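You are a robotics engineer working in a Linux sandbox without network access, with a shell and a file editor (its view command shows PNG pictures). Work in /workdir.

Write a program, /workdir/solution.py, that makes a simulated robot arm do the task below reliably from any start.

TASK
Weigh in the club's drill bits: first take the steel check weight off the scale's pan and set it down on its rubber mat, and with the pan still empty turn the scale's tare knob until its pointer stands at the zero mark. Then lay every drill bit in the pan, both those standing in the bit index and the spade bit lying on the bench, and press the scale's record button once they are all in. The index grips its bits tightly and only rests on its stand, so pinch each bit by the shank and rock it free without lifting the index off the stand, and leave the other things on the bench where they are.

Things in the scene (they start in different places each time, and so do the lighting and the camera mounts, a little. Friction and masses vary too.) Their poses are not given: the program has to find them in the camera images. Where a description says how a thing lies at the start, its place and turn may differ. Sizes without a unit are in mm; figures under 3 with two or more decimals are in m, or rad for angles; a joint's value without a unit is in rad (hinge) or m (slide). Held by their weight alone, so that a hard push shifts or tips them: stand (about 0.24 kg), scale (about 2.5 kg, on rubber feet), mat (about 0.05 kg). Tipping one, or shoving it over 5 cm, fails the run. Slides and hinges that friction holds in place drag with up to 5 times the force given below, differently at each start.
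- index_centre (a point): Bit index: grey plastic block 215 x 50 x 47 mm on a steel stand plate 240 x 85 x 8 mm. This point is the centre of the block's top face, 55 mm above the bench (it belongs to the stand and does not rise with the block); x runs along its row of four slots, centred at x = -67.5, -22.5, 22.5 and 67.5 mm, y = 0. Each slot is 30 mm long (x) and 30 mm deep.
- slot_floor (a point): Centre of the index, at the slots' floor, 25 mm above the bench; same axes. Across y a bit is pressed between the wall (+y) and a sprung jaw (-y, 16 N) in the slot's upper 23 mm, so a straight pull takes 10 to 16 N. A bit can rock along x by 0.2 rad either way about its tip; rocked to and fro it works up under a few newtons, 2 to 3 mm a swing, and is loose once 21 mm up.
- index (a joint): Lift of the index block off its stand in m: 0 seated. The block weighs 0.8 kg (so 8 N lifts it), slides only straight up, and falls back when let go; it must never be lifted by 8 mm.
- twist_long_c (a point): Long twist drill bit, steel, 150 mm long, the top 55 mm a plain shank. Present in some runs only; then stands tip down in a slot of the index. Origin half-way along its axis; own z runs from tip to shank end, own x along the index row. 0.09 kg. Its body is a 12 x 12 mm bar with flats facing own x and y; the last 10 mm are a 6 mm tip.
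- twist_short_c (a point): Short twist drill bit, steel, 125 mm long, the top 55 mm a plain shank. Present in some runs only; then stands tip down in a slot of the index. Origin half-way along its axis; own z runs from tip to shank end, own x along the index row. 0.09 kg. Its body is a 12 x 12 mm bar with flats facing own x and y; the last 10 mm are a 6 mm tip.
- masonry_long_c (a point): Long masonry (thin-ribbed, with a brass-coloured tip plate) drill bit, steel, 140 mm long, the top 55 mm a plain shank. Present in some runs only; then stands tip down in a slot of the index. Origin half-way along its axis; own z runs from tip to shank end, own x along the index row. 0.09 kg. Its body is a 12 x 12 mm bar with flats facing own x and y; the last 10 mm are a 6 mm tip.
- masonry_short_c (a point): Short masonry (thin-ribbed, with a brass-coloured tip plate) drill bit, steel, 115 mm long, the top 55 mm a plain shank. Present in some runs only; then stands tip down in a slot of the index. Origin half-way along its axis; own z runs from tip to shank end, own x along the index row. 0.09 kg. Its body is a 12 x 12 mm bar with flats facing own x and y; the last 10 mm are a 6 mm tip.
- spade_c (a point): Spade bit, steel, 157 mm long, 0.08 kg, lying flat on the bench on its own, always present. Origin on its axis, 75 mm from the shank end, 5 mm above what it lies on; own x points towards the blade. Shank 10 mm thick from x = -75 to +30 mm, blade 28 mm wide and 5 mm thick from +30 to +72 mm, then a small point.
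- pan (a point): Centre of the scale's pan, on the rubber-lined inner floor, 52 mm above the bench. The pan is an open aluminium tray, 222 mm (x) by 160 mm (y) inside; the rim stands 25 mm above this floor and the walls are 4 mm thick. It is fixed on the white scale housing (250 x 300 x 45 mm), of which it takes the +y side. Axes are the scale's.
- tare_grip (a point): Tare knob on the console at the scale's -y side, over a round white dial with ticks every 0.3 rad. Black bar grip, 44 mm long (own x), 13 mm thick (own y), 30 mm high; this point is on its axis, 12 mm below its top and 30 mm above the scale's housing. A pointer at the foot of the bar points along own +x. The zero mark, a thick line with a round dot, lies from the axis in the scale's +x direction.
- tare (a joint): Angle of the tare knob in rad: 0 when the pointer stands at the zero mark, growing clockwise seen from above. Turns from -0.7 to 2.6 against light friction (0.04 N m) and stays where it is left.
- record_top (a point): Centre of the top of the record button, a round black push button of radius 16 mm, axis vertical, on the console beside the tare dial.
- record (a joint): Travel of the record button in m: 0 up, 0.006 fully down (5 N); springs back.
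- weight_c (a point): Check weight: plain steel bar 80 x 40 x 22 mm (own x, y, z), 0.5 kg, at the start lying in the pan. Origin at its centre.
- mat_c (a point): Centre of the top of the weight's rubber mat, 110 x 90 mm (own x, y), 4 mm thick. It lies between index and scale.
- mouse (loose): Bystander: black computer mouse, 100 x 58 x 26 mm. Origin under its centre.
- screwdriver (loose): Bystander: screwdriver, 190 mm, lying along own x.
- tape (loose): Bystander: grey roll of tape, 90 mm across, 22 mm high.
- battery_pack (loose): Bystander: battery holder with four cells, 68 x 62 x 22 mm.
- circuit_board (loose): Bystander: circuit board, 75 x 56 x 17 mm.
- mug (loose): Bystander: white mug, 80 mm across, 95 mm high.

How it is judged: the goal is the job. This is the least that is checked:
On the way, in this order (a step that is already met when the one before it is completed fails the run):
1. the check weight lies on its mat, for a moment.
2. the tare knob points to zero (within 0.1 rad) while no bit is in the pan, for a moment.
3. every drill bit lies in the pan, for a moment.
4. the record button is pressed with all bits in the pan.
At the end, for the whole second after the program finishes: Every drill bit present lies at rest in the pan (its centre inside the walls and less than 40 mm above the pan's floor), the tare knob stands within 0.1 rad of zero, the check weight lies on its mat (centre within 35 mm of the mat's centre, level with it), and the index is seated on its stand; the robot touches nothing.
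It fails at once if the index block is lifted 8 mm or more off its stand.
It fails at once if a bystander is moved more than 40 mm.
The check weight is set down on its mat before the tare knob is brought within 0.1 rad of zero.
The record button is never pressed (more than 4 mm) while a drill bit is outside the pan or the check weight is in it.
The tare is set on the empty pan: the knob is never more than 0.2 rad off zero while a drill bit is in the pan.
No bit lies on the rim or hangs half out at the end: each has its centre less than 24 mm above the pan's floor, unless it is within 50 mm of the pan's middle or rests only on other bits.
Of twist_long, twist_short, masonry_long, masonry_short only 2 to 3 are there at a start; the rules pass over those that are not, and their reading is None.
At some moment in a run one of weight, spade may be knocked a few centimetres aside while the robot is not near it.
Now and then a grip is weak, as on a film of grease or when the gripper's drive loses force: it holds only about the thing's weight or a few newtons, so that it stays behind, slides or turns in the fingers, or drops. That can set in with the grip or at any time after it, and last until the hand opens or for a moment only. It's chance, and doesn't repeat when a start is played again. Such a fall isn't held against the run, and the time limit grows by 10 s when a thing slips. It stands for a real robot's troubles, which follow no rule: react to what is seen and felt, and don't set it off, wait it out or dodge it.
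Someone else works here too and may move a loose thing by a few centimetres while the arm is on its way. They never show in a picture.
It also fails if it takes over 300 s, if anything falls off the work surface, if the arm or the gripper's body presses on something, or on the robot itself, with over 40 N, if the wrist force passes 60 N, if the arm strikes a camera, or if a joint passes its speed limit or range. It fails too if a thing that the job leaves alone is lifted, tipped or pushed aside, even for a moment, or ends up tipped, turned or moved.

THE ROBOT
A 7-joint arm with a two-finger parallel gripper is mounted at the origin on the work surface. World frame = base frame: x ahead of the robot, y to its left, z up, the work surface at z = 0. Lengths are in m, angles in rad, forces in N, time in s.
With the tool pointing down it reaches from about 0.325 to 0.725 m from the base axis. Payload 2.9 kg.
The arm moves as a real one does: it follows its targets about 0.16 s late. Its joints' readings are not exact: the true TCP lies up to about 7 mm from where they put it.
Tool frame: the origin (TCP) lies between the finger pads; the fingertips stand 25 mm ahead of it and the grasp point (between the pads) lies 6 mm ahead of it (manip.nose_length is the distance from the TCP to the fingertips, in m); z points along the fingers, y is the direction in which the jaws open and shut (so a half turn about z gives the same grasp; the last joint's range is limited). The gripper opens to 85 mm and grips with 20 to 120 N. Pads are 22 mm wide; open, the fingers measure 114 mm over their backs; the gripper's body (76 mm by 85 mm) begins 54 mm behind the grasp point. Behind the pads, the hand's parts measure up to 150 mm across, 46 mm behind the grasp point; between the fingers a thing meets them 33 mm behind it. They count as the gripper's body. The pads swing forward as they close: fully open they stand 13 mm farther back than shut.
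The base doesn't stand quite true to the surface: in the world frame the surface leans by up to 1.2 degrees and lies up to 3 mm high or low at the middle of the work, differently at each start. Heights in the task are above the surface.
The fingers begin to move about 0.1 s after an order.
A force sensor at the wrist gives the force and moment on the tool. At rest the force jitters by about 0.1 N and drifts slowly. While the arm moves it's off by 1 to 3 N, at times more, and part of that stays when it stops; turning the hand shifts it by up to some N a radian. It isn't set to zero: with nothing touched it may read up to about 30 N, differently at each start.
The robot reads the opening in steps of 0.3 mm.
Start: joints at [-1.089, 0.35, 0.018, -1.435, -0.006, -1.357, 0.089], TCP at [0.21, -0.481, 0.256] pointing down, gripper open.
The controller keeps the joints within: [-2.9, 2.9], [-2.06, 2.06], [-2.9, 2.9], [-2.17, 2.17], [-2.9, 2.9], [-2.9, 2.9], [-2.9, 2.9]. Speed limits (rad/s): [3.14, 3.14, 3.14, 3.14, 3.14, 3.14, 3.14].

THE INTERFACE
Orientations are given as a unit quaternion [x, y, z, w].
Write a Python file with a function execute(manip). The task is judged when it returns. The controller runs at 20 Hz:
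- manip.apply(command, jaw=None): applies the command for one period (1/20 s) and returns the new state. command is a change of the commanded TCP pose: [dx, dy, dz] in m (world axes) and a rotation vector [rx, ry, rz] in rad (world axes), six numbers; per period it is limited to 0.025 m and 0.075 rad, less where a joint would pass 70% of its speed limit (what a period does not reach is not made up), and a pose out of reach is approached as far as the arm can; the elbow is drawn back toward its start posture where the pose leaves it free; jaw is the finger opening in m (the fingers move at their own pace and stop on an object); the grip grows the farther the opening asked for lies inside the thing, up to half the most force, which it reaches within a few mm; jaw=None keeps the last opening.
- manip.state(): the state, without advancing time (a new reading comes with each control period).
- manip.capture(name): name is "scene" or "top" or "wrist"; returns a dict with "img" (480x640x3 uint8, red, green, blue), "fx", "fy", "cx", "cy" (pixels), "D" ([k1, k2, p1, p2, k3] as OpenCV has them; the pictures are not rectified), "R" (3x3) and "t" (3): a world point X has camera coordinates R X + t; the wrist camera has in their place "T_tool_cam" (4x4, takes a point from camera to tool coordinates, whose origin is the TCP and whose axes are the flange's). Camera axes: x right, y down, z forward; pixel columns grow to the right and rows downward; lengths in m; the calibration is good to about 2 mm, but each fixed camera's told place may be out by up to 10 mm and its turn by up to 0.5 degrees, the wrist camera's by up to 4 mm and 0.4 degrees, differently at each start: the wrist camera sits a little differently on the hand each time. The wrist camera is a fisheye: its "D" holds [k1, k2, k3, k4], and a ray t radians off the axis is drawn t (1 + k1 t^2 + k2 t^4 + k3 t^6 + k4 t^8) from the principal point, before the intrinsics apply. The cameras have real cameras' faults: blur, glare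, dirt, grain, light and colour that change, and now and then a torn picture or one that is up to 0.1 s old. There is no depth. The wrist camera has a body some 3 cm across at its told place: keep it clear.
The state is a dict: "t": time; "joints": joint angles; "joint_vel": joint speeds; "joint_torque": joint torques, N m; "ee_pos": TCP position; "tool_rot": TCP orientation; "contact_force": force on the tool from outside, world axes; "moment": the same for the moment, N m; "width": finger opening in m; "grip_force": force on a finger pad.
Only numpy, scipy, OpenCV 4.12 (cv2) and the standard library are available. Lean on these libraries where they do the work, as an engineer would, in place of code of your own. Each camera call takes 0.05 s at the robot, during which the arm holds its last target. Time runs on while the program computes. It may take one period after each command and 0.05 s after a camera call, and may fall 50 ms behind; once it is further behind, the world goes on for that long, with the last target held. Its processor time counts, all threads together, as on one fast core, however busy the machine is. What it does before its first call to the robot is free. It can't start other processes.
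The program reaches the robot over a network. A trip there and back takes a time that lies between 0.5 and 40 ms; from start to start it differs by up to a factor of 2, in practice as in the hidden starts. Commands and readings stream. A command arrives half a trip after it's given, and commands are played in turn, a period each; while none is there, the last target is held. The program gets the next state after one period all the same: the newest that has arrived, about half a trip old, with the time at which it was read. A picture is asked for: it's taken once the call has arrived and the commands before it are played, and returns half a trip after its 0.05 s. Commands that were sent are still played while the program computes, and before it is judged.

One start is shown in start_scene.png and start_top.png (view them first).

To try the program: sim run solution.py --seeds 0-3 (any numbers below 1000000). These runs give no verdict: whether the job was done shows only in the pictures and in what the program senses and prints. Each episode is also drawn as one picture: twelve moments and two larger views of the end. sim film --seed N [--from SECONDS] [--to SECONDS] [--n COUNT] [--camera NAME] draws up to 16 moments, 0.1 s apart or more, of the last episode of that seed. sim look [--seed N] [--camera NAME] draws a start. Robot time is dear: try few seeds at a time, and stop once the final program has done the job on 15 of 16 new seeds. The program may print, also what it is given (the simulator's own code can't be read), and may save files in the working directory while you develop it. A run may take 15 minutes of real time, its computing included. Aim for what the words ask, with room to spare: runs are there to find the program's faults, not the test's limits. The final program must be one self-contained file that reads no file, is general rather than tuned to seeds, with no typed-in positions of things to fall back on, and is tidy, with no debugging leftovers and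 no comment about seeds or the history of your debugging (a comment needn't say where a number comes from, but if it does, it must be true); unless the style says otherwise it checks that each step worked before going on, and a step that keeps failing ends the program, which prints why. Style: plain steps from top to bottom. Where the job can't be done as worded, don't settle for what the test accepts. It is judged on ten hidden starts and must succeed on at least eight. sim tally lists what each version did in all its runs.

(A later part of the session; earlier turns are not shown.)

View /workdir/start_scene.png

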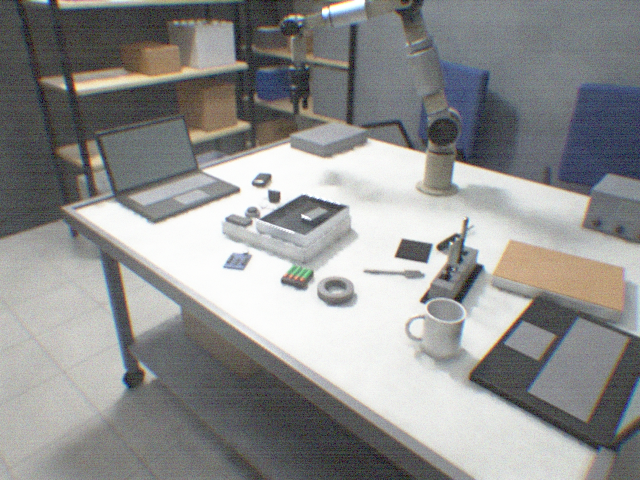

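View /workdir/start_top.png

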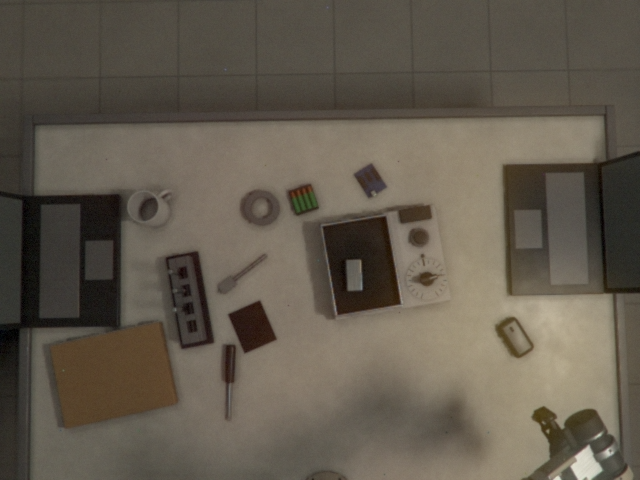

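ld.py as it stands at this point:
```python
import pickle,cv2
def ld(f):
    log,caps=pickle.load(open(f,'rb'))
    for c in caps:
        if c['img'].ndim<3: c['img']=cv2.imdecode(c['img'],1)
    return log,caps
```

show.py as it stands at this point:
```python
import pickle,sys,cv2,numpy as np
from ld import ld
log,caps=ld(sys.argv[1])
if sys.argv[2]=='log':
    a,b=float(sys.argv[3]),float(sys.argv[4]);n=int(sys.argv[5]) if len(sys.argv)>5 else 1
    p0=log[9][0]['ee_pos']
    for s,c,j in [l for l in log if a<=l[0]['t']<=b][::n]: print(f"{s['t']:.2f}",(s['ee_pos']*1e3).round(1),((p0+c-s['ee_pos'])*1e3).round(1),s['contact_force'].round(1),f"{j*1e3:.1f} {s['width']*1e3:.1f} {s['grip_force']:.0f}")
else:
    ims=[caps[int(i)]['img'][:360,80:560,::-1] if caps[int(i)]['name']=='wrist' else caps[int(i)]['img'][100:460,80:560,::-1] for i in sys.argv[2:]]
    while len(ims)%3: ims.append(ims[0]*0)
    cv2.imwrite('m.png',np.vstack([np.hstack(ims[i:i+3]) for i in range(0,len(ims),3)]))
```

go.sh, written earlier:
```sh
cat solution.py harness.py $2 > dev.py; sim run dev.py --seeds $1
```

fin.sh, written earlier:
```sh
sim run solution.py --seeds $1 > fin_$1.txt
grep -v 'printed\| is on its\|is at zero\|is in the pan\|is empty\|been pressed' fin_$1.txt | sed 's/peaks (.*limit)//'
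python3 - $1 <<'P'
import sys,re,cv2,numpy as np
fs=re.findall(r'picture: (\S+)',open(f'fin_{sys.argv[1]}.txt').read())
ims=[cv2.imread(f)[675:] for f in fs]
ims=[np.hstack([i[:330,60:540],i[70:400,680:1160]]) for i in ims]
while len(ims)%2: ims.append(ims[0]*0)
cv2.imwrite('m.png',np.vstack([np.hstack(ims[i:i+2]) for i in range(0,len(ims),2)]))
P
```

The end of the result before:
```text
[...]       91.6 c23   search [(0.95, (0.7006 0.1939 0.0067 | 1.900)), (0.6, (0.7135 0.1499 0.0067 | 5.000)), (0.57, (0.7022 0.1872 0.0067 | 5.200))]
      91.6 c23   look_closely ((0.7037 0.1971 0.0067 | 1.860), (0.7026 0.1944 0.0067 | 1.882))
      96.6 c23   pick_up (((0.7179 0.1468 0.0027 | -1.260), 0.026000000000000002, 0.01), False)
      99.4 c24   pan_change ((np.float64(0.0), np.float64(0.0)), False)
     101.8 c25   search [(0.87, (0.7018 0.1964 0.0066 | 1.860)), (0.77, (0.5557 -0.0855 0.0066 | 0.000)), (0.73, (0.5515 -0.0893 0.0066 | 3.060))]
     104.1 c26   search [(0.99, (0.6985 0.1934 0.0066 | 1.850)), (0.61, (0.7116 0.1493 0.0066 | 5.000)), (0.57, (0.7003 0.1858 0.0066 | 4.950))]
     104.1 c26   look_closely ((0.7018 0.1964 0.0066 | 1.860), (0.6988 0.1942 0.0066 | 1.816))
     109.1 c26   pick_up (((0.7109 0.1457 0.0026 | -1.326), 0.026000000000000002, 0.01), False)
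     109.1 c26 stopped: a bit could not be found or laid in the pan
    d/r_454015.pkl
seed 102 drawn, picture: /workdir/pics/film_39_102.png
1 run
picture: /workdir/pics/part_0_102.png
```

```bash
cd /workdir; python3 - <<'E'
from ld import ld
import cv2,numpy as np
_,c=ld('d/r_454015.pkl')
cv2.imwrite('m.png',np.hstack([cv2.resize(c[i]['img'][60:300,200:440,::-1],None,fx=3,fy=3,interpolation=cv2.INTER_CUBIC) for i in (11,26)]))
E
python3 show.py d/r_454015.pkl log 43.5 46.5 3
```

View /workdir/m.png

```text
43.52 [716.3 143.8  61.5] [ 2.8  5.6 -4.5] [ 4.4 -3.5 -0.5] 26.0 26.1 0
43.67 [716.1 145.1  61.2] [ 3.   4.3 -4.2] [ 4.5 -3.6  0.1] 26.0 26.1 0
43.83 [715.9 145.9  61. ] [ 3.3  4.1 -3. ] [ 4.5 -3.6 -0.2] 26.0 26.1 0
43.98 [715.7 146.5  60.8] [ 3.5  3.5 -2.8] [ 4.6 -3.6 -0.3] 26.0 26.1 0
44.12 [715.5 147.   60.6] [ 3.6  2.9 -2.6] [ 4.4 -3.4  0.1] 26.0 26.1 0
44.27 [715.4 147.4  60.7] [ 4.2  1.9 -1.2] [ 4.4 -3.8 -0.4] 26.0 26.1 0
44.42 [715.9 147.9  63. ] [ 3.6  1.4 -3.5] [ 4.7 -3.5 -0.1] 26.0 26.1 0
44.58 [716.4 147.4  64.2] [ 3.1  2.  -4.8] [ 4.3 -3.5 -0.3] 26.0 26.1 0
44.73 [716.3 146.7  64.4] [ 3.2  2.7 -6.4] [ 4.2 -3.6 -0.3] 26.0 26.1 0
44.88 [716.4 146.3  63.6] [  3.1   3.  -10.2] [ 4.4 -3.9 -0.1] 26.0 26.1 0
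45.02 [717.1 146.4  62.1] [  2.4   3.  -13.2] [ 3.8 -3.7  0. ] 26.0 26.1 0
45.17 [717.8 146.5  59.7] [  1.8   2.9 -15.2] [ 4.3 -3.7  0.3] 26.0 26.1 0
45.33 [717.1 146.4  52.7] [  2.5   3.  -12.7] [ 4.5 -3.6  0.5] 26.0 26.1 0
45.48 [716.7 146.2  46.6] [  2.8   3.2 -11.2] [ 4.7 -3.   0.5] 26.0 26.1 0
45.62 [717.1 145.8  43.6] [ 2.4  3.5 -2.5] [ 3.2 -3.5  9.6] 26.0 26.1 5
45.77 [717.  145.9  43.5] [ 2.5  3.5 -0.4] [ 3.4 -3.8  8.1] 26.0 26.1 4
45.92 [716.5 146.   43.3] [ 3.1  3.3 -0.2] [ 5.7 -3.4  6.9] 26.0 26.1 3
46.08 [715.1 145.9  42.5] [4.4 3.4 4.1] [ 3.8 -3.5  0.2] 26.0 26.1 0
46.23 [713.  146.   44.6] [ 6.5  3.3 15.8] [ 3.7 -3.  -1.4] 26.0 26.1 0
46.38 [715.  146.1  61.1] [ 4.5  3.3 14.7] [ 3.6 -4.   0.2] 26.0 26.1 0
```

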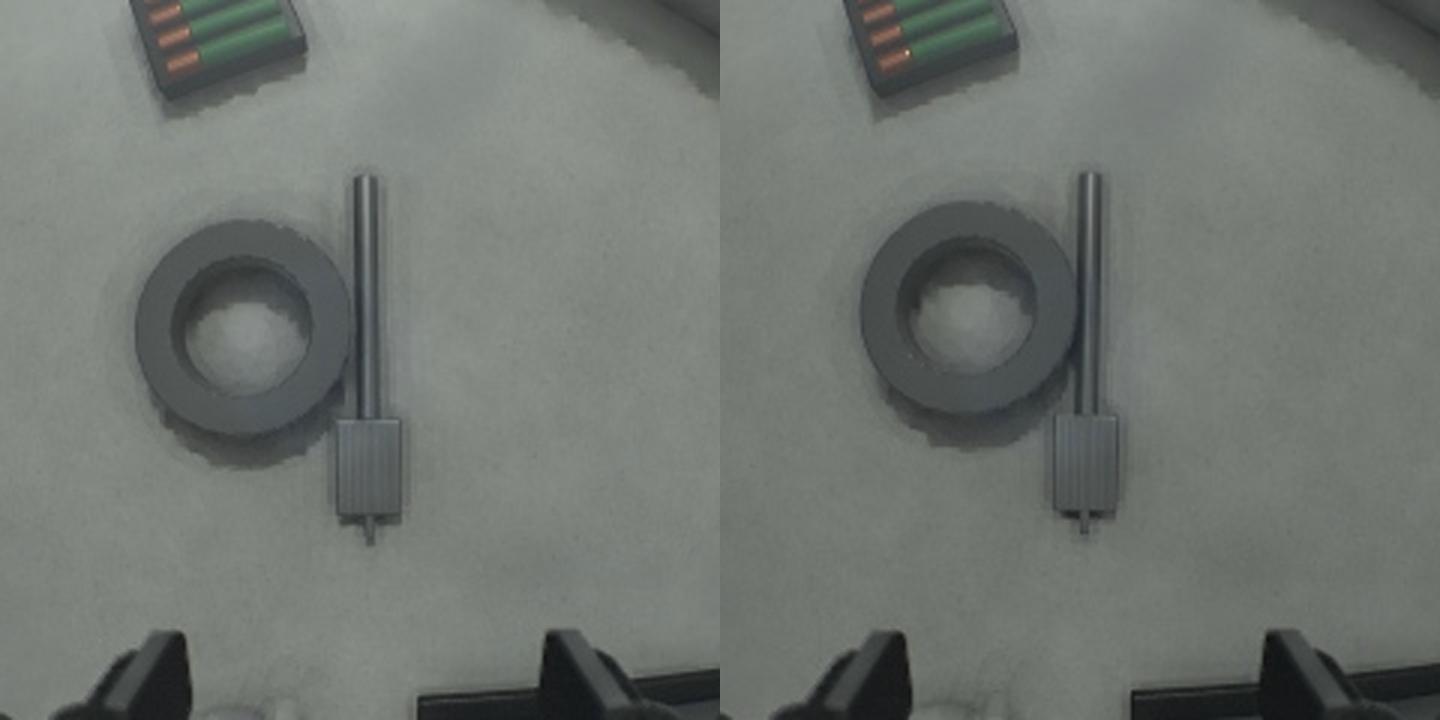

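```bash
cd /workdir && cat solution.py
```

```bash
cd /workdir && cat go.sh fin.sh ed.py harness.py ld.py; sim tally | tail -40
```

```text
"""Weigh in the drill bits: weight to its mat, tare, bits into the pan, record.

The top camera tells roughly where things are. The wrist camera measures each
thing just before it is handled, and the wrist force guards every contact.
Lengths are in m, angles in rad, forces in N.
"""
from functools import partial

import cv2
import numpy as np
from scipy.ndimage import gaussian_filter1d
from scipy.optimize import least_squares
from scipy.spatial.transform import Rotation

cv2.setNumThreads(1)

DT = 0.05
UP = np.array([0.0, 0.0, 1.0])
TRIES = 4
HIGH = 0.235                    # TCP height that clears the standing bits
LOW = 0.135                     # TCP height that clears the scale
CAMERA_AHEAD = 0.073            # wrist camera from the TCP, along the hand's heading
SLOTS = (-0.0675, -0.0225, 0.0225, 0.0675)
DIAL_AT = (-0.061, -0.158, -0.006)      # the scale's own layout: dial face and button top
BUTTON_AT = (0.048, -0.158, 0.013)      # from the centre of the pan's floor
SPADE_LANE = 0.047                      # where across the pan the bits are laid
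BIT_LANES = (0.010, -0.050, -0.020)
PINCH = 0.028                           # length of shank taken between the pads


class Failure(Exception):
    """A step that kept failing."""


# ---------------------------------------------------------------- geometry

def wrap(angle, period=2 * np.pi):
    return (angle + period / 2) % period - period / 2


def azimuth(p):
    return np.arctan2(p[1], p[0])


class Pose:
    """Place and turn of a thing that stands upright."""

    def __init__(self, p, yaw):
        self.p, self.yaw = np.array(p, float), float(yaw)
        c, s = np.cos(yaw), np.sin(yaw)
        self.R = np.array([[c, -s, 0], [s, c, 0], [0, 0, 1]])

    def at(self, x, y=0.0, z=0.0):
        return self.p + self.R @ [x, y, z]

    def local(self, points):
        return (points - self.p) @ self.R


def grid(centre, half, res):
    """Points of a level square, as the pixels of a picture."""
    g = np.arange(-round(half / res), round(half / res) + 1) * res
    return centre + g[None, :, None] * [1, 0, 0] + g[:, None, None] * [0, 1, 0]


# ------------------------------------------------------------------ models
# An edge model has a row per point: place (3), outward normal (3), tangent (3),
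# and 1 if it is brighter outside, -1 if darker, 0 if that is not known.

def edge(a, b, sign=0, step=0.004, normal=None):
    a, b = np.array(a, float), np.array(b, float)
    length = np.linalg.norm(b - a)
    n, tangent = max(round(length / step), 1), (b - a) / length
    normal = np.cross(tangent, UP) if normal is None else normal
    return np.array([[*(a + (b - a) * (i + 0.5) / n), *normal, *tangent, sign] for i in range(n)])


def polygon(corners, z=0.0, sign=0, step=0.002):
    following = np.roll(corners, -1, 0)
    return np.vstack([edge([*a, z], [*b, z], sign, step) for a, b in zip(corners, following)])


def box(lx, ly, z=0.0, sign=0, step=0.002, x=0.0):
    corners = np.array([[-1, -1], [1, -1], [1, 1], [-1, 1]]) * [lx / 2, ly / 2] + [x, 0]
    return polygon(corners, z, sign, step)


def disc(radius, x=0.0, sign=1):
    a = np.arange(12) * np.pi / 6
    return polygon(radius * np.c_[np.cos(a), np.sin(a)] + [x, 0], 0, sign, 0.004)


def tick(angle, r0, r1, width):
    dial, w = Pose([0, 0, 0], angle), width / 2
    return np.vstack([edge(dial.at(r0, -w), dial.at(r1, -w), 1), edge(dial.at(r1, w), dial.at(r0, w), 1)])


def fingertip(side):
    """Outline of an open finger's tip in the tool frame, as the wrist camera sees it."""
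    x, y, z = 0.0105, side * 0.0426, 0.011
    back = y + side * 0.007
    return np.vstack([edge([-0.009, y, z], [0.009, y, z], 1, 0.002, [0, -side, 0]),
                      edge([x, y + side * 0.001, z], [x, back - side * 0.001, z], 1, 0.001, [1, 0, 0]),
                      edge([x, back, 0.009], [x, back, 0.002], 1, 0.002, [0, side, 0])])


FINGERS = np.vstack([fingertip(-1), fingertip(1)])
PAN = box(0.222, 0.160, 0.025, 1, 0.008)
DIAL = np.vstack([disc(0.005, 0.06), tick(0, 0.036, 0.049, 0.004)]
                 + [tick(0.3 * k, 0.041, 0.049, 0.0015) for k in range(-8, 9) if k])
KNOB = np.vstack([box(0.044, 0.013, 0.041, 1), box(0.015, 0.003, 0.041, -1, 0.001, x=0.012)])
INDEX = np.vstack([box(0.240, 0.085, -0.047, 1, 0.008), box(0.215, 0.050, 0, 0, 0.008)]
                  + [edge([x + s * 0.015, -0.004 - s * 0.007, 0], [x + s * 0.015, -0.004 + s * 0.007, 0], 1, 0.003)
                     for x in SLOTS for s in (-1, 1)])
MAT = box(0.110, 0.090, 0, 1, 0.005)
WEIGHT = box(0.077, 0.037)
SPADE = polygon(np.array([[-75, -5], [30, -5], [30, -14], [72, -14], [72, 14], [30, 14], [30, 5], [-75, 5]]) / 1000)

# Points a millimetre apart at the height of the pan's rim, over the pan and a little around it.
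RIM_PLANE = np.dstack(np.meshgrid(np.arange(-0.13, 0.13, 0.001), np.arange(-0.1, 0.1, 0.001), 0.025))
WITHIN_RIM = np.all(abs(RIM_PLANE[..., :2]) < [0.110, 0.079], axis=2)

SKETCH_RES = 0.004


def sketch(half, *parts):
    """Rough picture of a thing on a bright bench; a part is (shade, x, y, length, width)."""
    x, y = np.meshgrid(*[np.arange(-round(h / SKETCH_RES), round(h / SKETCH_RES) + 1) * SKETCH_RES for h in half])
    img = np.ones(x.shape)
    for shade, cx, cy, lx, ly in parts:
        outside = np.maximum(abs(x - cx) - lx / 2, abs(y - cy) - ly / 2)
        img += (shade - img) * np.clip(0.5 - outside / SKETCH_RES, 0, 1)
    return img.astype(np.float32)


SCALE_SKETCH = sketch((0.135, 0.21), (0, 0, 0, 0.222, 0.16), (0.1, 0.104, -0.158, 0.034, 0.075),
                      (0.1, *BUTTON_AT[:2], 0.04, 0.04), (0.2, *DIAL_AT[:2], 0.032, 0.032))
INDEX_SKETCH = sketch((0.135, 0.06), (0, 0, 0, 0.24, 0.085), (0.4, 0, 0, 0.215, 0.05),
                      *[(0, x, 0, 0.03, 0.022) for x in SLOTS])
MAT_SKETCH = sketch((0.07, 0.06), (0, 0, 0, 0.11, 0.09))


# ------------------------------------------------------------------ vision

class View:
    """A picture (log brightness) and the camera that took it."""

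    def __init__(self, shot, state, mount_error):
        self.grey = np.log(cv2.cvtColor(shot["img"], cv2.COLOR_RGB2GRAY).astype(np.float32) + 20)
        self.focal, self.centre = np.array([shot["fx"], shot["fy"]]), np.array([shot["cx"], shot["cy"]])
        self.D, self.width = shot["D"], state["width"]
        self.on_wrist = "T_tool_cam" in shot
        if self.on_wrist:
            tool, mount = Rotation.from_quat(state["tool_rot"]).as_matrix(), shot["T_tool_cam"]
            self.R, self.p = tool @ mount[:3, :3], state["ee_pos"] + tool @ (mount[:3, 3] + mount_error)
        else:
            self.R, self.p = shot["R"].T, -shot["R"].T @ shot["t"]

    def project(self, points):
        local = ((points - self.p) @ self.R).reshape(-1, 3)
        local[:, 2] = np.maximum(local[:, 2], 1e-3)
        flat = local[:, :2] / local[:, 2:]
        r = np.hypot(*flat.T) + 1e-9
        if self.on_wrist:
            t = np.arctan(r)
            gain = t * np.polyval([*self.D[::-1], 1], t * t) / r
        else:
            gain = np.polyval([self.D[4], self.D[1], self.D[0], 1], r * r)
        return (flat * gain[:, None] * self.focal + self.centre).reshape(*points.shape[:-1], 2)

    def sample(self, points):
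        pixels = self.project(points).astype(np.float32)
        return cv2.remap(self.grey, pixels, None, cv2.INTER_LINEAR, borderMode=cv2.BORDER_REPLICATE)

    def shows(self, points):
        """Which points are in the picture and not behind the hand."""
        u, v = np.moveaxis(self.project(points) - self.centre, -1, 0)
        inside = (abs(v) < 235) & (np.hypot(u, v) < 290)
        if not self.on_wrist:
            return inside
        gap = 650 * self.width - 4
        return inside & ((v < 22) | (abs(u - 3) < gap) & (v < 90) | (abs(u - 3) > gap + 1.5 * v))


def trace(view, points, normals, tangents, signs, reach):
    """Strongest edge across each model point: its pixel, its normal, and whether there is one."""
    step, pad = 0.0004, 5
    offsets = np.arange(-round(reach / step) - pad, round(reach / step) + pad + 1) * step
    lines = points[:, None] + normals[:, None] * offsets[:, None]
    profile = sum(np.exp(view.sample(lines + tangents[:, None] * d)) for d in (-0.0012, 0, 0.0012))
    slope = gaussian_filter1d(profile / profile.mean(1, keepdims=True), 1.5, axis=1, order=1)
    slope = np.where(signs[:, None] == 0, abs(slope), slope * signs[:, None])
    k = pad + np.argmax((slope * (1 - 0.5 * (offsets / reach) ** 2))[:, pad:-pad], 1)
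    a, b, c = (slope[np.arange(len(k)), k + d] for d in (-1, 0, 1))
    fine = np.clip((a - c) / (2 * np.minimum(a - 2 * b + c, -1e-6)), -1, 1)
    along = view.project(points + tangents * 0.001) - view.project(points)
    across = along[:, ::-1] * [1, -1] / np.linalg.norm(along, axis=1, keepdims=True)
    return view.project(points + normals * (offsets[k] + fine * step)[:, None]), across, b > 0.008


def fit_edges(view, model, place, sigma, reaches, masked=True):
    """Fit the parameters of place(x) -> (p, R); also gives the share of the model that is matched."""
    def points(x):
        p, R = place(x)
        return model[:, :3] @ R.T + p

    def misfit(x):
        return np.r_[((view.project(points(x)) - pixels) * across).sum(1)[used], x / sigma]

    x = np.zeros(len(sigma))
    for reach in reaches:
        R = place(x)[1]
        pixels, across, used = trace(view, points(x), model[:, 3:6] @ R.T, model[:, 6:9] @ R.T, model[:, 9], reach)
        shown = view.shows(points(x)) | (not masked)
        used &= shown
        x = least_squares(misfit, x, x_scale=sigma, loss="cauchy", f_scale=max(250 * reach, 0.6), max_nfev=12).x
    return x, np.sum(abs(misfit(x)[:-len(x)]) < 1) / max(shown.sum(), 0.6 * len(model))


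def refine(view, model, pose, reach, free_height=False):
    """Pose at which the model's edges lie on the picture's, and how well they do (0 to 1)."""
    def place(x):
        return pose.p + x[:3] * [1, 1, free_height], Pose(pose.p, pose.yaw + x[3]).R

    x, quality = fit_edges(view, model, place, np.array([0.02, 0.02, 0.01, 0.2]), np.geomspace(reach, 0.002, 4))
    return Pose(place(x)[0], pose.yaw + x[3]), quality


def sweep(layers, centre, res, yaws, score):
    """Best (score, pose) at each turn of a level picture, best first."""
    n, found = len(layers) // 2, []
    for yaw in yaws:
        turn = cv2.getRotationMatrix2D((n, n), np.degrees(yaw), 1)
        scores = score(cv2.warpAffine(layers, turn, layers.shape[:2], borderMode=cv2.BORDER_REPLICATE))
        _, best, _, (u, v) = cv2.minMaxLoc(scores)
        shift = (np.array([u, v]) - np.array(scores.shape[::-1]) // 2) * res
        found.append((best, Pose(Pose(centre, yaw).at(*shift), yaw)))
    return sorted(found, key=lambda f: -f[0])


def match(view, picture, centre, half, yaws):
    """(Correlation, pose) of the best match of a sketch around centre."""
    flat = view.sample(grid(centre, half, SKETCH_RES))
    return sweep(flat, centre, SKETCH_RES, yaws, lambda img: cv2.matchTemplate(img, picture, cv2.TM_CCOEFF_NORMED))[0]


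def edge_direction(img):
    """1 on a clear edge that runs down the picture, -1 on one that runs across, 0 where there is none."""
    gx, gy = cv2.Sobel(img, -1, 1, 0) ** 2, cv2.Sobel(img, -1, 0, 1) ** 2
    return (gx - gy) / (gx + gy + 0.04)


def search(view, model, centre, half, yaws, pale=False, earlier=None):
    """Candidate (score, pose) pairs for a slender steel thing, best first.

    It scores by its outline and by standing out from quiet surroundings. A pale thing loses
    score where the picture is black; what an earlier view already showed is discounted.
    """
    res = 0.002
    size = np.round((abs(model[:, :2]).max(0) + 0.022) / res).astype(np.int32)
    cells = np.round(model[:, :2] / res).astype(np.int32) + size
    rim = np.zeros(2 * size[::-1] + 1, np.float32)
    np.add.at(rim, (cells[:, 1], cells[:, 0]), (abs(model[:, 3]) - abs(model[:, 4])) / len(model))
    away = res * cv2.distanceTransform(cv2.fillPoly(np.ones(rim.shape, np.uint8), [cells], 0), cv2.DIST_L2, 5)
    body, halo = (np.float32(m / m.sum()) for m in (away == 0, (away > 0.006) & (away < 0.02)))

    def layers(source):
        flat = source.sample(grid(centre, half, res))
        ground = cv2.medianBlur((flat * 45).round().astype(np.uint8), 51) / 45
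        contrast = cv2.GaussianBlur((flat - ground) ** 2, (0, 0), 0.75)
        black = pale * np.clip((np.percentile(flat, 60) - cv2.blur(flat, (5, 5)) - 0.35) / 0.3, 0, 1)
        return np.dstack([cv2.GaussianBlur(flat, (0, 0), 0.6), contrast / (contrast + 0.01), black])

    def likeness(img, standing_out, black):
        cues = ((edge_direction(img), rim), (standing_out, (body - halo) / 2), (black, -body))
        return sum(cv2.matchTemplate(cue, kernel, cv2.TM_CCORR) for cue, kernel in cues)

    def score(turned):
        planes = cv2.split(turned)
        known = cv2.dilate(likeness(*planes[3:]), np.ones((15, 15))).clip(0) if earlier else 0
        return likeness(*planes[:3]) - known

    stack = np.dstack([layers(source) for source in (view, earlier) if source]).astype(np.float32)
    distinct = []
    for value, pose in sweep(stack, centre, res, yaws, score):
        if all(np.linalg.norm(pose.p - q.p) > 0.03 or abs(wrap(pose.yaw - q.yaw)) > 0.5 for _, q in distinct):
            distinct.append((value, pose))
    return distinct


def find_weight(bench, view, floor, half):
    """Pose of the weight's top face if it lies within half of the floor point and level with it, else None."""
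    def score(img):
        """Four clear sides, 39 by 19 pixels apart, around a plain face that is not black."""
        direction = edge_direction(img)
        flanks = -cv2.blur(cv2.erode(direction, np.ones((2, 1))), (33, 1))
        ends = cv2.blur(cv2.dilate(direction, np.ones((1, 2))), (1, 15))
        sides = np.array([flanks[:-19, 20:-19], flanks[19:, 20:-19], ends[10:-9, :-39], ends[10:-9, 39:]])
        busy = cv2.blur(abs(direction), (29, 11))[10:-9, 20:-19]
        black = cv2.blur(np.float32(img < rubber + 0.25), (33, 15))[10:-9, 20:-19]
        return (sides.mean(0) + sides.min(0)) / 2 - 0.4 * busy - black

    top = floor + 0.022 * UP
    points = grid(top, half + 0.04, 0.002)
    flat = cv2.GaussianBlur(view.sample(points), (0, 0), 0.6)
    rubber = np.percentile(flat, 2)
    flat[(bench.obstacle_height(points) > floor[2] + 0.035) | ~view.shows(points)] = rubber
    value, pose = sweep(flat, top, 0.002, np.arange(0, np.pi, 0.05), score)[0]
    return refine(view, WEIGHT, pose, 0.004)[0] if value > 0.58 else None


def knob_angle(view, dial):
    """The tare angle (clockwise from the zero mark) and how well the knob's model fits."""
    def support(angle):
        knob = Pose(dial.p, dial.yaw - angle)
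        points, across = KNOB[:, :3] @ knob.R.T + knob.p, 0.002 * KNOB[:, 3:6] @ knob.R.T
        inner, outer = view.sample(np.array([points - across, points + across]))
        return np.tanh(3 * (outer - inner) * KNOB[:, 9]).mean()
< truncated lines 319-683 >
...           if abs(turn) < 2.5:
                both_ways.append((Pose(tips.p, azimuth(tips.p) + turn), *rest))
    return min(both_ways, key=cost)[:3]


def pick_up(arm, bench, tips, opening, thickness):
    """Grasp a lying thing with the fingertips at this pose and lift it; True if it came along.

    For a thin thing the fingers first feel for what it lies on.
    """
    arm.jaw = opening
    z = tips.p[2] + nose(thickness)
    xy = (tips.p - hand_rotation(tips.p + nose(thickness) * UP, tips.yaw, 0).apply([0, 0, 0.7 * nose(opening)]))[:2]
    hover = 0.035
    while bench.clashes(Pose(tips.p + hover * UP, tips.yaw), opening):
        hover += 0.01
    bench.travel([*xy, z + hover], tips.yaw)
    arm.settle()
    touched = arm.lower(z + 0.008) or arm.lower(z - 0.02 if thickness < 0.02 else z, 0.012, 4.0)
    if touched:
        arm.move(arm.p + 0.002 * UP)
    if arm.p[2] < z + 0.012 and arm.grip(thickness):
        arm.move(arm.p + 0.03 * UP, speed=0.08)
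        if arm.holding():
            return True
    arm.let_go(opening)
    return False


def put_down(arm, bench, tips, opening):
    """Take what is held to where the fingertips are at this pose, lower it until it rests, and let go.

    True if it was still in the hand by then.
    """
    z = tips.p[2] + nose(arm.held)
    bench.travel([*tips.p[:2], z + 0.075], tips.yaw)
    arm.wait(0.3)
    arm.zero_force()
    if not arm.lower(z + 0.016, 0.05, 10.0):
        arm.lower(z - 0.02, 0.015, 4.0)
    return arm.let_go(opening)


def shank_to_pan(arm, bench, view, bit, thickness, lane):
    """One go at moving a lying bit to a lane of the pan; True if it was set down there."""
    options = [(Pose(bit.at(x, 0, 0.001 - thickness / 2), bit.yaw), thickness + 0.016, thickness, 10 * abs(x))
               for x in np.arange(-0.05, 0.016, 0.005)]
    tips, opening, _ = plan_grasp(bench, view, bit.p, options)
    if not pick_up(arm, bench, tips, opening, thickness):
        return False
    arm.carry_height = 0.2
    bench.see_pan()
    if not arm.holding():
        arm.open(opening)
        return False
    place = bench.pan.at(-tips.local(bit.p)[0], lane, 0.001)
    return put_down(arm, bench, Pose(place, bench.pan.yaw), thickness + 0.012)


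# ------------------------------------------------------------------- steps

def carry_weight(arm, bench, weight):
    """One go at moving the weight from where it was seen to the middle of the mat; True if it was set down."""
    view = bench.look(weight.p, azimuth(weight.p) + wrap(weight.yaw - azimuth(weight.p), np.pi), 0.16)
    floor = weight.p - 0.022 * UP
    weight = find_weight(bench, view, floor, 0.07)
    if weight is None:
        return False
    by_flanks = [(Pose(weight.at(x, 0, -0.017), weight.yaw), opening, 0.04, 20 * abs(x) + 30 * (0.056 - opening))
                 for x in np.arange(-0.03, 0.031, 0.01) for opening in (0.056, 0.047)]
    by_ends = [(Pose(weight.at(0, y, -0.017), weight.yaw + np.pi / 2), 0.085, 0.08, 1.5 + 20 * abs(y))
               for y in (-0.01, 0, 0.01)]
    tips, opening, thickness = plan_grasp(bench, view, floor, by_flanks + by_ends)
    if not pick_up(arm, bench, tips, opening, thickness):
        return False
    bench.see_mat(LOW)
    if not arm.holding():
        return False
    opening = min(thickness + 0.02, 0.085)
    headings = [arm.heading + turn for turn in (0, -np.pi / 2, np.pi / 2)]
    places = [Pose(Pose(bench.mat.p, heading).at(-tips.local(weight.p)[0], 0, 0.005), heading)
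              for heading in headings if abs(heading - azimuth(bench.mat.p)) < 2.5]
    return put_down(arm, bench, min(places, key=lambda place: bench.clashes(place, opening + 0.01)), opening)


def seek_weight(bench):
    """Look for the weight in the pan, then on the bench around the mat."""
    weight = find_weight(bench, bench.see_pan(), bench.pan.p, 0.1)
    for shift in (-0.08, 0.08):
        if weight is None:
            floor = bench.mat.p + [shift, 0, -0.004]
            weight = find_weight(bench, bench.look(floor, 0.0, HIGH), floor, 0.2)
    return weight


def weight_to_mat(arm, bench, weight):
    """Move the weight, if its place is given, and go on until it is seen in the middle of its mat."""
    for _ in range(TRIES + 2):
        set_down = weight is None or carry_weight(arm, bench, weight)
        arm.jaw = 0.085
        weight = find_weight(bench, bench.see_mat(0.17), bench.mat.p, 0.14) if set_down else None
        if weight is None:
            weight = seek_weight(bench)
        elif np.hypot(*bench.mat.local(weight.p)[:2]) < 0.018:
            return
    raise Failure("the check weight could not be set on its mat")


def set_tare(arm, bench):
    """Turn the knob until its pointer is seen at the zero mark."""
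    bench.see_pan()
    for _ in range(TRIES + 1):
        dial, angle = bench.see_dial()
        if abs(angle) < 0.04:
            return
        arm.jaw = 0.036
        z = dial.p[2] + 0.022 + nose(0.013)
        arm.move([*dial.p[:2], z + 0.04], dial.yaw - angle)
        arm.settle()
        if not arm.lower(z) and arm.grip(0.013):
            for u in np.linspace(0, 1, 10 + round(abs(angle) / 0.03)):
                arm.step(arm.p + arm.give_way(4.0), dial.yaw - angle * (1 - u * u * (3 - 2 * u)))
            for _ in range(8):
                arm.step(arm.p + arm.give_way(4.0))
        arm.let_go(0.036)
    raise Failure("the tare knob could not be set to zero")


def look_closely(bench, guess, model, pale):
    """A close view and the pose of a lying bit, if there is one at the guess, else None."""
    view = bench.look(guess.p, azimuth(guess.p) + wrap(guess.yaw - azimuth(guess.p) + 0.6, np.pi) - 0.6, 0.16)
    for score, pose in search(view, model, guess.p, 0.16, np.arange(0, 2 * np.pi, 0.05), pale)[:3]:
        pose, quality = refine(view, model, pose, 0.004)
        if score + quality > 1.38 and np.linalg.norm(pose.p - guess.p) < 0.065 and bench.is_open(pose.p):
            return view, pose
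    return None


def find_spade(bench):
    """A close view of the spade bit on the bench and its pose, or None."""
    middle = (bench.pan.at(0, 0.09) + bench.index.at(0, -0.04)) / 2
    middle[2] = bench.level(middle) + 0.005
    for shift in (-0.04, 0.1):
        view = bench.look(middle + [shift, 0, 0], 0.0, HIGH)
        guesses = search(view, SPADE, middle, 0.32, np.arange(0, 2 * np.pi, 0.06), pale=True)
        for guess in [pose for _, pose in guesses if bench.is_open(pose.p)][:2]:
            if found := look_closely(bench, guess, SPADE, pale=True):
                return found
    return None


def find_on_rim(bench, points, length):
    """A close view and the pose of a bit that shows at these points across the pan's rim."""
    middle = points.mean(0)
    axis = np.linalg.svd(points - middle, full_matrices=False)[2][0]
    axis *= np.sign(axis @ points[np.argmax((abs(points[:, :2]) - [0.111, 0.080]).max(1))] - axis @ middle)
    centre = middle + axis * (((points - middle) @ axis).max() - length / 2)
    return bench.arm.view(), Pose(bench.pan.at(*centre[:2], 0.012), bench.pan.yaw + azimuth(axis))


def find_fallen(bench, length):
    """A close view and the pose of a bit that has fallen on the bench, or None."""
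    model = box(length - 0.005, 0.012)
    middle = (bench.pan.p + bench.index.p) / 2
    middle[2] = bench.level(middle) + 0.006
    top = bench.see_from_top()
    guesses = search(top, model, middle, 0.44, np.arange(0, np.pi, 0.05), earlier=bench.at_start)
    for guess in [pose for _, pose in guesses if bench.is_open(pose.p)][:3]:
        if found := look_closely(bench, guess, model, pale=False):
            return found
    return None


def ensure_in_pan(arm, bench, before, set_down, seek, length, thickness, lane):
    """Check that the pan holds one more bit than in the picture before; if not, fetch it.

    Unless the bit was felt to be set down there, steel that has merely shifted does not count.
    seek() finds the bit on the bench. Returns the pan's new picture.
    """
    for _ in range(TRIES + 1):
        after = bench.see_pan_contents()
        new, gone, on_rim = pan_change(before, after)
        if on_rim is None and new - (0 if set_down else gone) > 2.0:
            return after
        found = seek() if on_rim is None else find_on_rim(bench, on_rim, length)
        set_down = found is not None and shank_to_pan(arm, bench, *found, thickness, lane)
    raise Failure("a bit could not be found or laid in the pan")


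def rock_free(arm, bench, home, length, tip, lean):
    """Pinch a standing bit and rock it about its tip under a light pull; True if it is out and held."""
    index = bench.index
    lever = length - PINCH + nose(0.012)            # from the bit's tip to the TCP

    def hand(angle, rise):
        return tip + rise * UP + lever * (np.sin(angle) * index.R[:, 0] + np.cos(angle) * UP)

    arm.jaw = 0.04
    arm.move([*hand(lean, 0)[:2], HIGH], index.yaw)
    arm.move(hand(lean, PINCH + 0.01), tilt=-lean)
    arm.settle()
    if arm.lower(hand(lean, 0)[2]) or not arm.grip(0.012):
        arm.open(0.04)
        return False

    # Far from the base the outward swing is cut short. The unloaded stand creeps along with the
    # rocking bit, so the bit is led a little towards home, where the index first stood.
    tip = tip + arm.p - hand(lean, 0)
    outmost = next((a for a in np.arange(0.16, 0.02, -0.01) if overreach(hand(a, 0.02), index.yaw, -a) < 0.005), 0.02)
    inmost = max(outmost - 0.32, -0.185)
    lead = np.clip(index.local(home)[0], -0.009, 0.009)
    rise, free = 0.0, 0
    for k in range(round(30 / DT)):
        fade = min(k / 8, 1)
        swing = (outmost + inmost + (outmost - inmost) * np.sin(2 * np.pi * k * DT / 1.5)) / 2
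        angle = (1 - fade) * lean + fade * swing
        if k < 100:
            tip = tip + index.R[:, 0] * lead / 100
        pull = -arm.force()[2]
        rise += np.clip(0.00006 * (4.3 - pull), -0.0005, 0.00025)
        tip = tip + index.R[:, 1] * (arm.give_way(2.0) @ index.R[:, 1])
        arm.step(hand(angle, rise), tilt=-angle)
        free = free + 1 if pull < 3.5 else 0
        if not arm.holding() or rise > 0.025 and free > 20 and abs(angle) < 0.025:
            break
    while rise < 0.06 and arm.holding() and -arm.force()[2] < 6:
        rise += 0.0007 if rise < 0.04 else 0.002
        arm.step(hand(0, rise), tilt=0.0)
    if rise < 0.06 or not arm.holding():
        arm.open(0.04)
        return False
    arm.carry_height = bench.pan.p[2] + 0.05 + lever
    arm.move([*(arm.p - 0.06 * index.R[:, 1])[:2], arm.carry_height])
    return True


def lay_down(arm, bench, length, lane):
    """Stand the held bit's tip on the pan's floor and let it swivel in the pinch until it lies.

    True if it stayed in the hand all the way down.
    """
    lever = length - PINCH / 2                      # from the bit's tip to where it swivels
    outward = 1 if np.hypot(*bench.pan.p[:2]) > 0.56 else -1
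    slant, drag = 0.55, 0.022

    def hand(u):
        angle = slant + u * (np.pi / 2 - slant)
        tilt = outward * (slant - 0.45 * np.clip((u - 0.25) / 0.75, 0, 1))
        x = length / 2 + drag * (1 - u) - 0.008 - lever * np.sin(angle)
        pivot = bench.pan.at(outward * x, lane, lever * np.cos(angle) + 0.017 * u)
        return pivot - upright(bench.pan.yaw, tilt).apply([0, 0, nose(0) - PINCH / 2]), tilt

    start, tilt = hand(0)
    arm.move(start + 0.055 * UP, bench.pan.yaw, tilt)
    arm.wait(0.3)
    arm.zero_force()
    arm.lower(start[2], 0.04)
    above = arm.p[2] - start[2]                     # how far the hand stays over its path to limit the push
    for u in np.r_[np.sin(np.linspace(0, np.pi / 2, 60)), np.ones(40)]:
        p, tilt = hand(u)
        above = max(above + np.clip(0.00015 * (arm.force()[2] - 14), -0.001, 0.004), 0)
        arm.step(p + above * UP, tilt=tilt)
        if not arm.holding() or u == 1 and above == 0:
            break
    return arm.let_go(0.022)


def spade_to_pan(arm, bench):
    """Lay the spade bit in the empty pan; returns the pan's picture."""
    empty = bench.see_pan_contents()
    found = find_spade(bench)
    set_down = found is not None and shank_to_pan(arm, bench, *found, 0.010, SPADE_LANE)
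    return ensure_in_pan(arm, bench, empty, set_down, partial(find_spade, bench), 0.157, 0.010, SPADE_LANE)


def index_to_pan(arm, bench, picture):
    """Empty the index into the pan, tallest bit first so that the hand stays clear of the others."""
    bits = bench.see_index(expected=2)
    home, laid, failures, total = bench.index.p, 0, 0, 2
    while bits:
        length, count, lane = bits[0][0], len(bits), BIT_LANES[laid % len(BIT_LANES)]
        total = max(total, laid + count)
        set_down = False
        if rock_free(arm, bench, home, *bits[0]):
            bench.see_pan()
            set_down = lay_down(arm, bench, length, lane) if arm.holding() else arm.let_go(0.085)
        elif len(bits := bench.see_index(expected=count)) >= count:
            failures += 1
            if failures > TRIES:
                raise Failure("a bit could not be freed from the index")
            continue
        picture = ensure_in_pan(arm, bench, picture, set_down, partial(find_fallen, bench, length), length, 0.012, lane)
        laid += 1
        bits = bench.see_index(expected=total - laid)
    if laid < total:
        raise Failure("a bit that should be in the index is not to be seen")


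def press_record(arm, bench):
    """Press the button with the shut fingers until it is felt to give way and bottom out."""
    for _ in range(TRIES):
        bench.see_pan()
        dial, angle = bench.see_dial()
        if abs(angle) > 0.08:
            raise Failure("the tare knob has left the zero mark")
        top = dial.at(*np.subtract(BUTTON_AT, DIAL_AT)) + nose(0) * UP
        arm.jaw = 0.0
        arm.move(top + 0.05 * UP)
        arm.move(top + 0.014 * UP)
        arm.settle()
        arm.lower(top[2] - 0.02, 0.01, 1.5)
        touched_at = arm.p[2]
        bottomed = arm.lower(top[2] - 0.02, 0.01, 12.0)
        stroke = touched_at - arm.p[2]
        arm.wait(0.3)
        arm.move(arm.p + 0.05 * UP, speed=0.12)
        if bottomed and stroke > 0.004:
            return
    raise Failure("the record button could not be pressed")


def execute(manip):
    arm = Arm(manip)
    try:
        arm.calibrate_camera()
        bench = Bench(arm)

        weight_to_mat(arm, bench, seek_weight(bench))
        print("the check weight is on its mat")

        set_tare(arm, bench)
        print("the tare is at zero")

        picture = spade_to_pan(arm, bench)
        print("the spade bit is in the pan")

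        index_to_pan(arm, bench, picture)
        print("the index is empty and its bits are in the pan")

        press_record(arm, bench)
        print("the record button has been pressed")

        weight_to_mat(arm, bench, None)
        print("the check weight is still on its mat: done")
    except Failure as failure:
        print("stopped:", failure)
    arm.wait(0.3)
```

```text
cat solution.py harness.py $2 > dev.py; sim run dev.py --seeds $1
sim run solution.py --seeds $1 > fin_$1.txt
grep -v 'printed\| is on its\|is at zero\|is in the pan\|is empty\|been pressed' fin_$1.txt | sed 's/peaks (.*limit)//'
python3 - $1 <<'P'
import sys,re,cv2,numpy as np
fs=re.findall(r'picture: (\S+)',open(f'fin_{sys.argv[1]}.txt').read())
ims=[cv2.imread(f)[675:] for f in fs]
ims=[np.hstack([i[:330,60:540],i[70:400,680:1160]]) for i in ims]
while len(ims)%2: ims.append(ims[0]*0)
cv2.imwrite('m.png',np.vstack([np.hstack(ims[i:i+2]) for i in range(0,len(ims),2)]))
P
s=open('solution.py').read()
def rep(a,b):
    global s
    assert s.count(a)==1,(a,s.count(a)); s=s.replace(a,b)
def between(a,b,new):
    global s
    i=s.index(a); j=s.index(b,i) if b else len(s); s=s[:i]+new+s[j:]
def save(): open('solution.py','w').write(s)


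import pickle as _pk, traceback as _tb
_exec = execute
class _Rec:
    def __init__(s, m): s.m=m; s.log=[]; s.caps=[]; s.cmd=np.zeros(3); s.arm=None
    def apply(s, c, jaw=None):
        jaw=_fault(s,jaw)
        st=s.m.apply(c,jaw); s.cmd=s.cmd+np.array(c[:3]); s.log.append((st,s.cmd,jaw)); return st
    def state(s): return s.m.state()
    def capture(s,n):
        c=s.m.capture(n); d=dict(c); d['state']=s.m.state(); d['name']=n; s.caps.append(d)
        d['img']=cv2.imencode('.jpg',c['img'],[1,97])[1]
        return c
def _fault(s,jaw): return jaw
_print=print
def execute(manip):
    global print
    r=_Rec(manip)
    print=lambda *a:_print(f"{manip.state()['t']:6.1f} c{len(r.caps)-1}",*a)
    B=[];oi=Bench.__init__
    def init(b,a): B.append(b);oi(b,a)
    Bench.__init__=init
    try: _exec(r);B[0].see_pan();B[0].see_from_top()
    except Exception: _print(_tb.format_exc())
    name='d/r_%06d.pkl'%(int(abs(r.caps[0]['state']['contact_force'][0])*1e5)%10**6)
    _print(name)
    _pk.dump((r.log,r.caps),open(name,'wb'))
Pose.__repr__=lambda s:"({:.4f} {:.4f} {:.4f} | {:.3f})".format(*s.p,s.yaw)
def _wrap(name,fmt):
    f=globals()[name]
    def g(*a,**k):
        r=f(*a,**k);print(' ',name,fmt(a,r));return r
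    globals()[name]=g
_wrap('search',lambda a,r:[(round(s,2),p) for s,p in r[:3]])
_wrap('look_closely',lambda a,r:(a[1],r and r[1]))
_wrap('pick_up',lambda a,r:(a[2:],r))
_wrap('find_weight',lambda a,r:r)
_wrap('pan_change',lambda a,r:(r[:2],r[2] is not None))
_wrap('standing_bits',lambda a,r:(a[1],[(round(b[0],3),round(b[2],2)) for b in r]))
_wrap('rock_free',lambda a,r:r)
import pickle,cv2
def ld(f):
    log,caps=pickle.load(open(f,'rb'))
    for c in caps:
        if c['img'].ndim<3: c['img']=cv2.imdecode(c['img'],1)
    return log,caps
versions 1-5: 10 runs
version 6, dev.py: 2 runs, on seeds 10-11; peak wrist force 51 N, highest fall 2 mm, largest shift of a thing to be left alone 0 mm
version 7, dev.py: 3 runs, on seeds 10-12; peak wrist force 60 N, highest fall 0 mm, largest shift of a thing to be left alone 0 mm
version 8, dev.py: 3 runs, on seeds 12-14; peak wrist force 23 N, highest fall 1 mm, largest shift of a thing to be left alone 12 mm
version 9, dev.py: 1 runs, on seeds 15; peak wrist force 10 N, highest fall 0 mm, largest shift of a thing to be left alone 0 mm
version 10, dev.py: 1 runs, on seeds 16; peak wrist force 9 N, highest fall 0 mm, largest shift of a thing to be left alone 0 mm
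version 11, dev.py: 1 runs, on seeds 15; peak wrist force 10 N, highest fall 84 mm, largest shift of a thing to be left alone 2 mm
version 12, dev.py: 1 runs, on seeds 16; peak wrist force 57 N, highest fall 117 mm, largest shift of a thing to be left alone 10 mm
version 13, dev.py: 4 runs, on seeds 20-23; peak wrist force 19 N, highest fall 0 mm, largest shift of a thing to be left alone 20 mm
version 14, dev.py: 4 runs, on seeds 0-3; peak wrist force 18 N, highest fall 1 mm, largest shift of a thing to be left alone 0 mm
version 15, dev.py: 2 runs, on seeds 4-5; peak wrist force 21 N, highest fall 72 mm, largest shift of a thing to be left alone 0 mm
version 16, solution.py as it stands: 6 runs, on seeds 100-105; peak wrist force 18 N, highest fall 10 mm, largest shift of a thing to be left alone 117 mm
version 17, dev.py: 1 runs, on seeds 102; peak wrist force 15 N, highest fall 0 mm, largest shift of a thing to be left alone 9 mm
```

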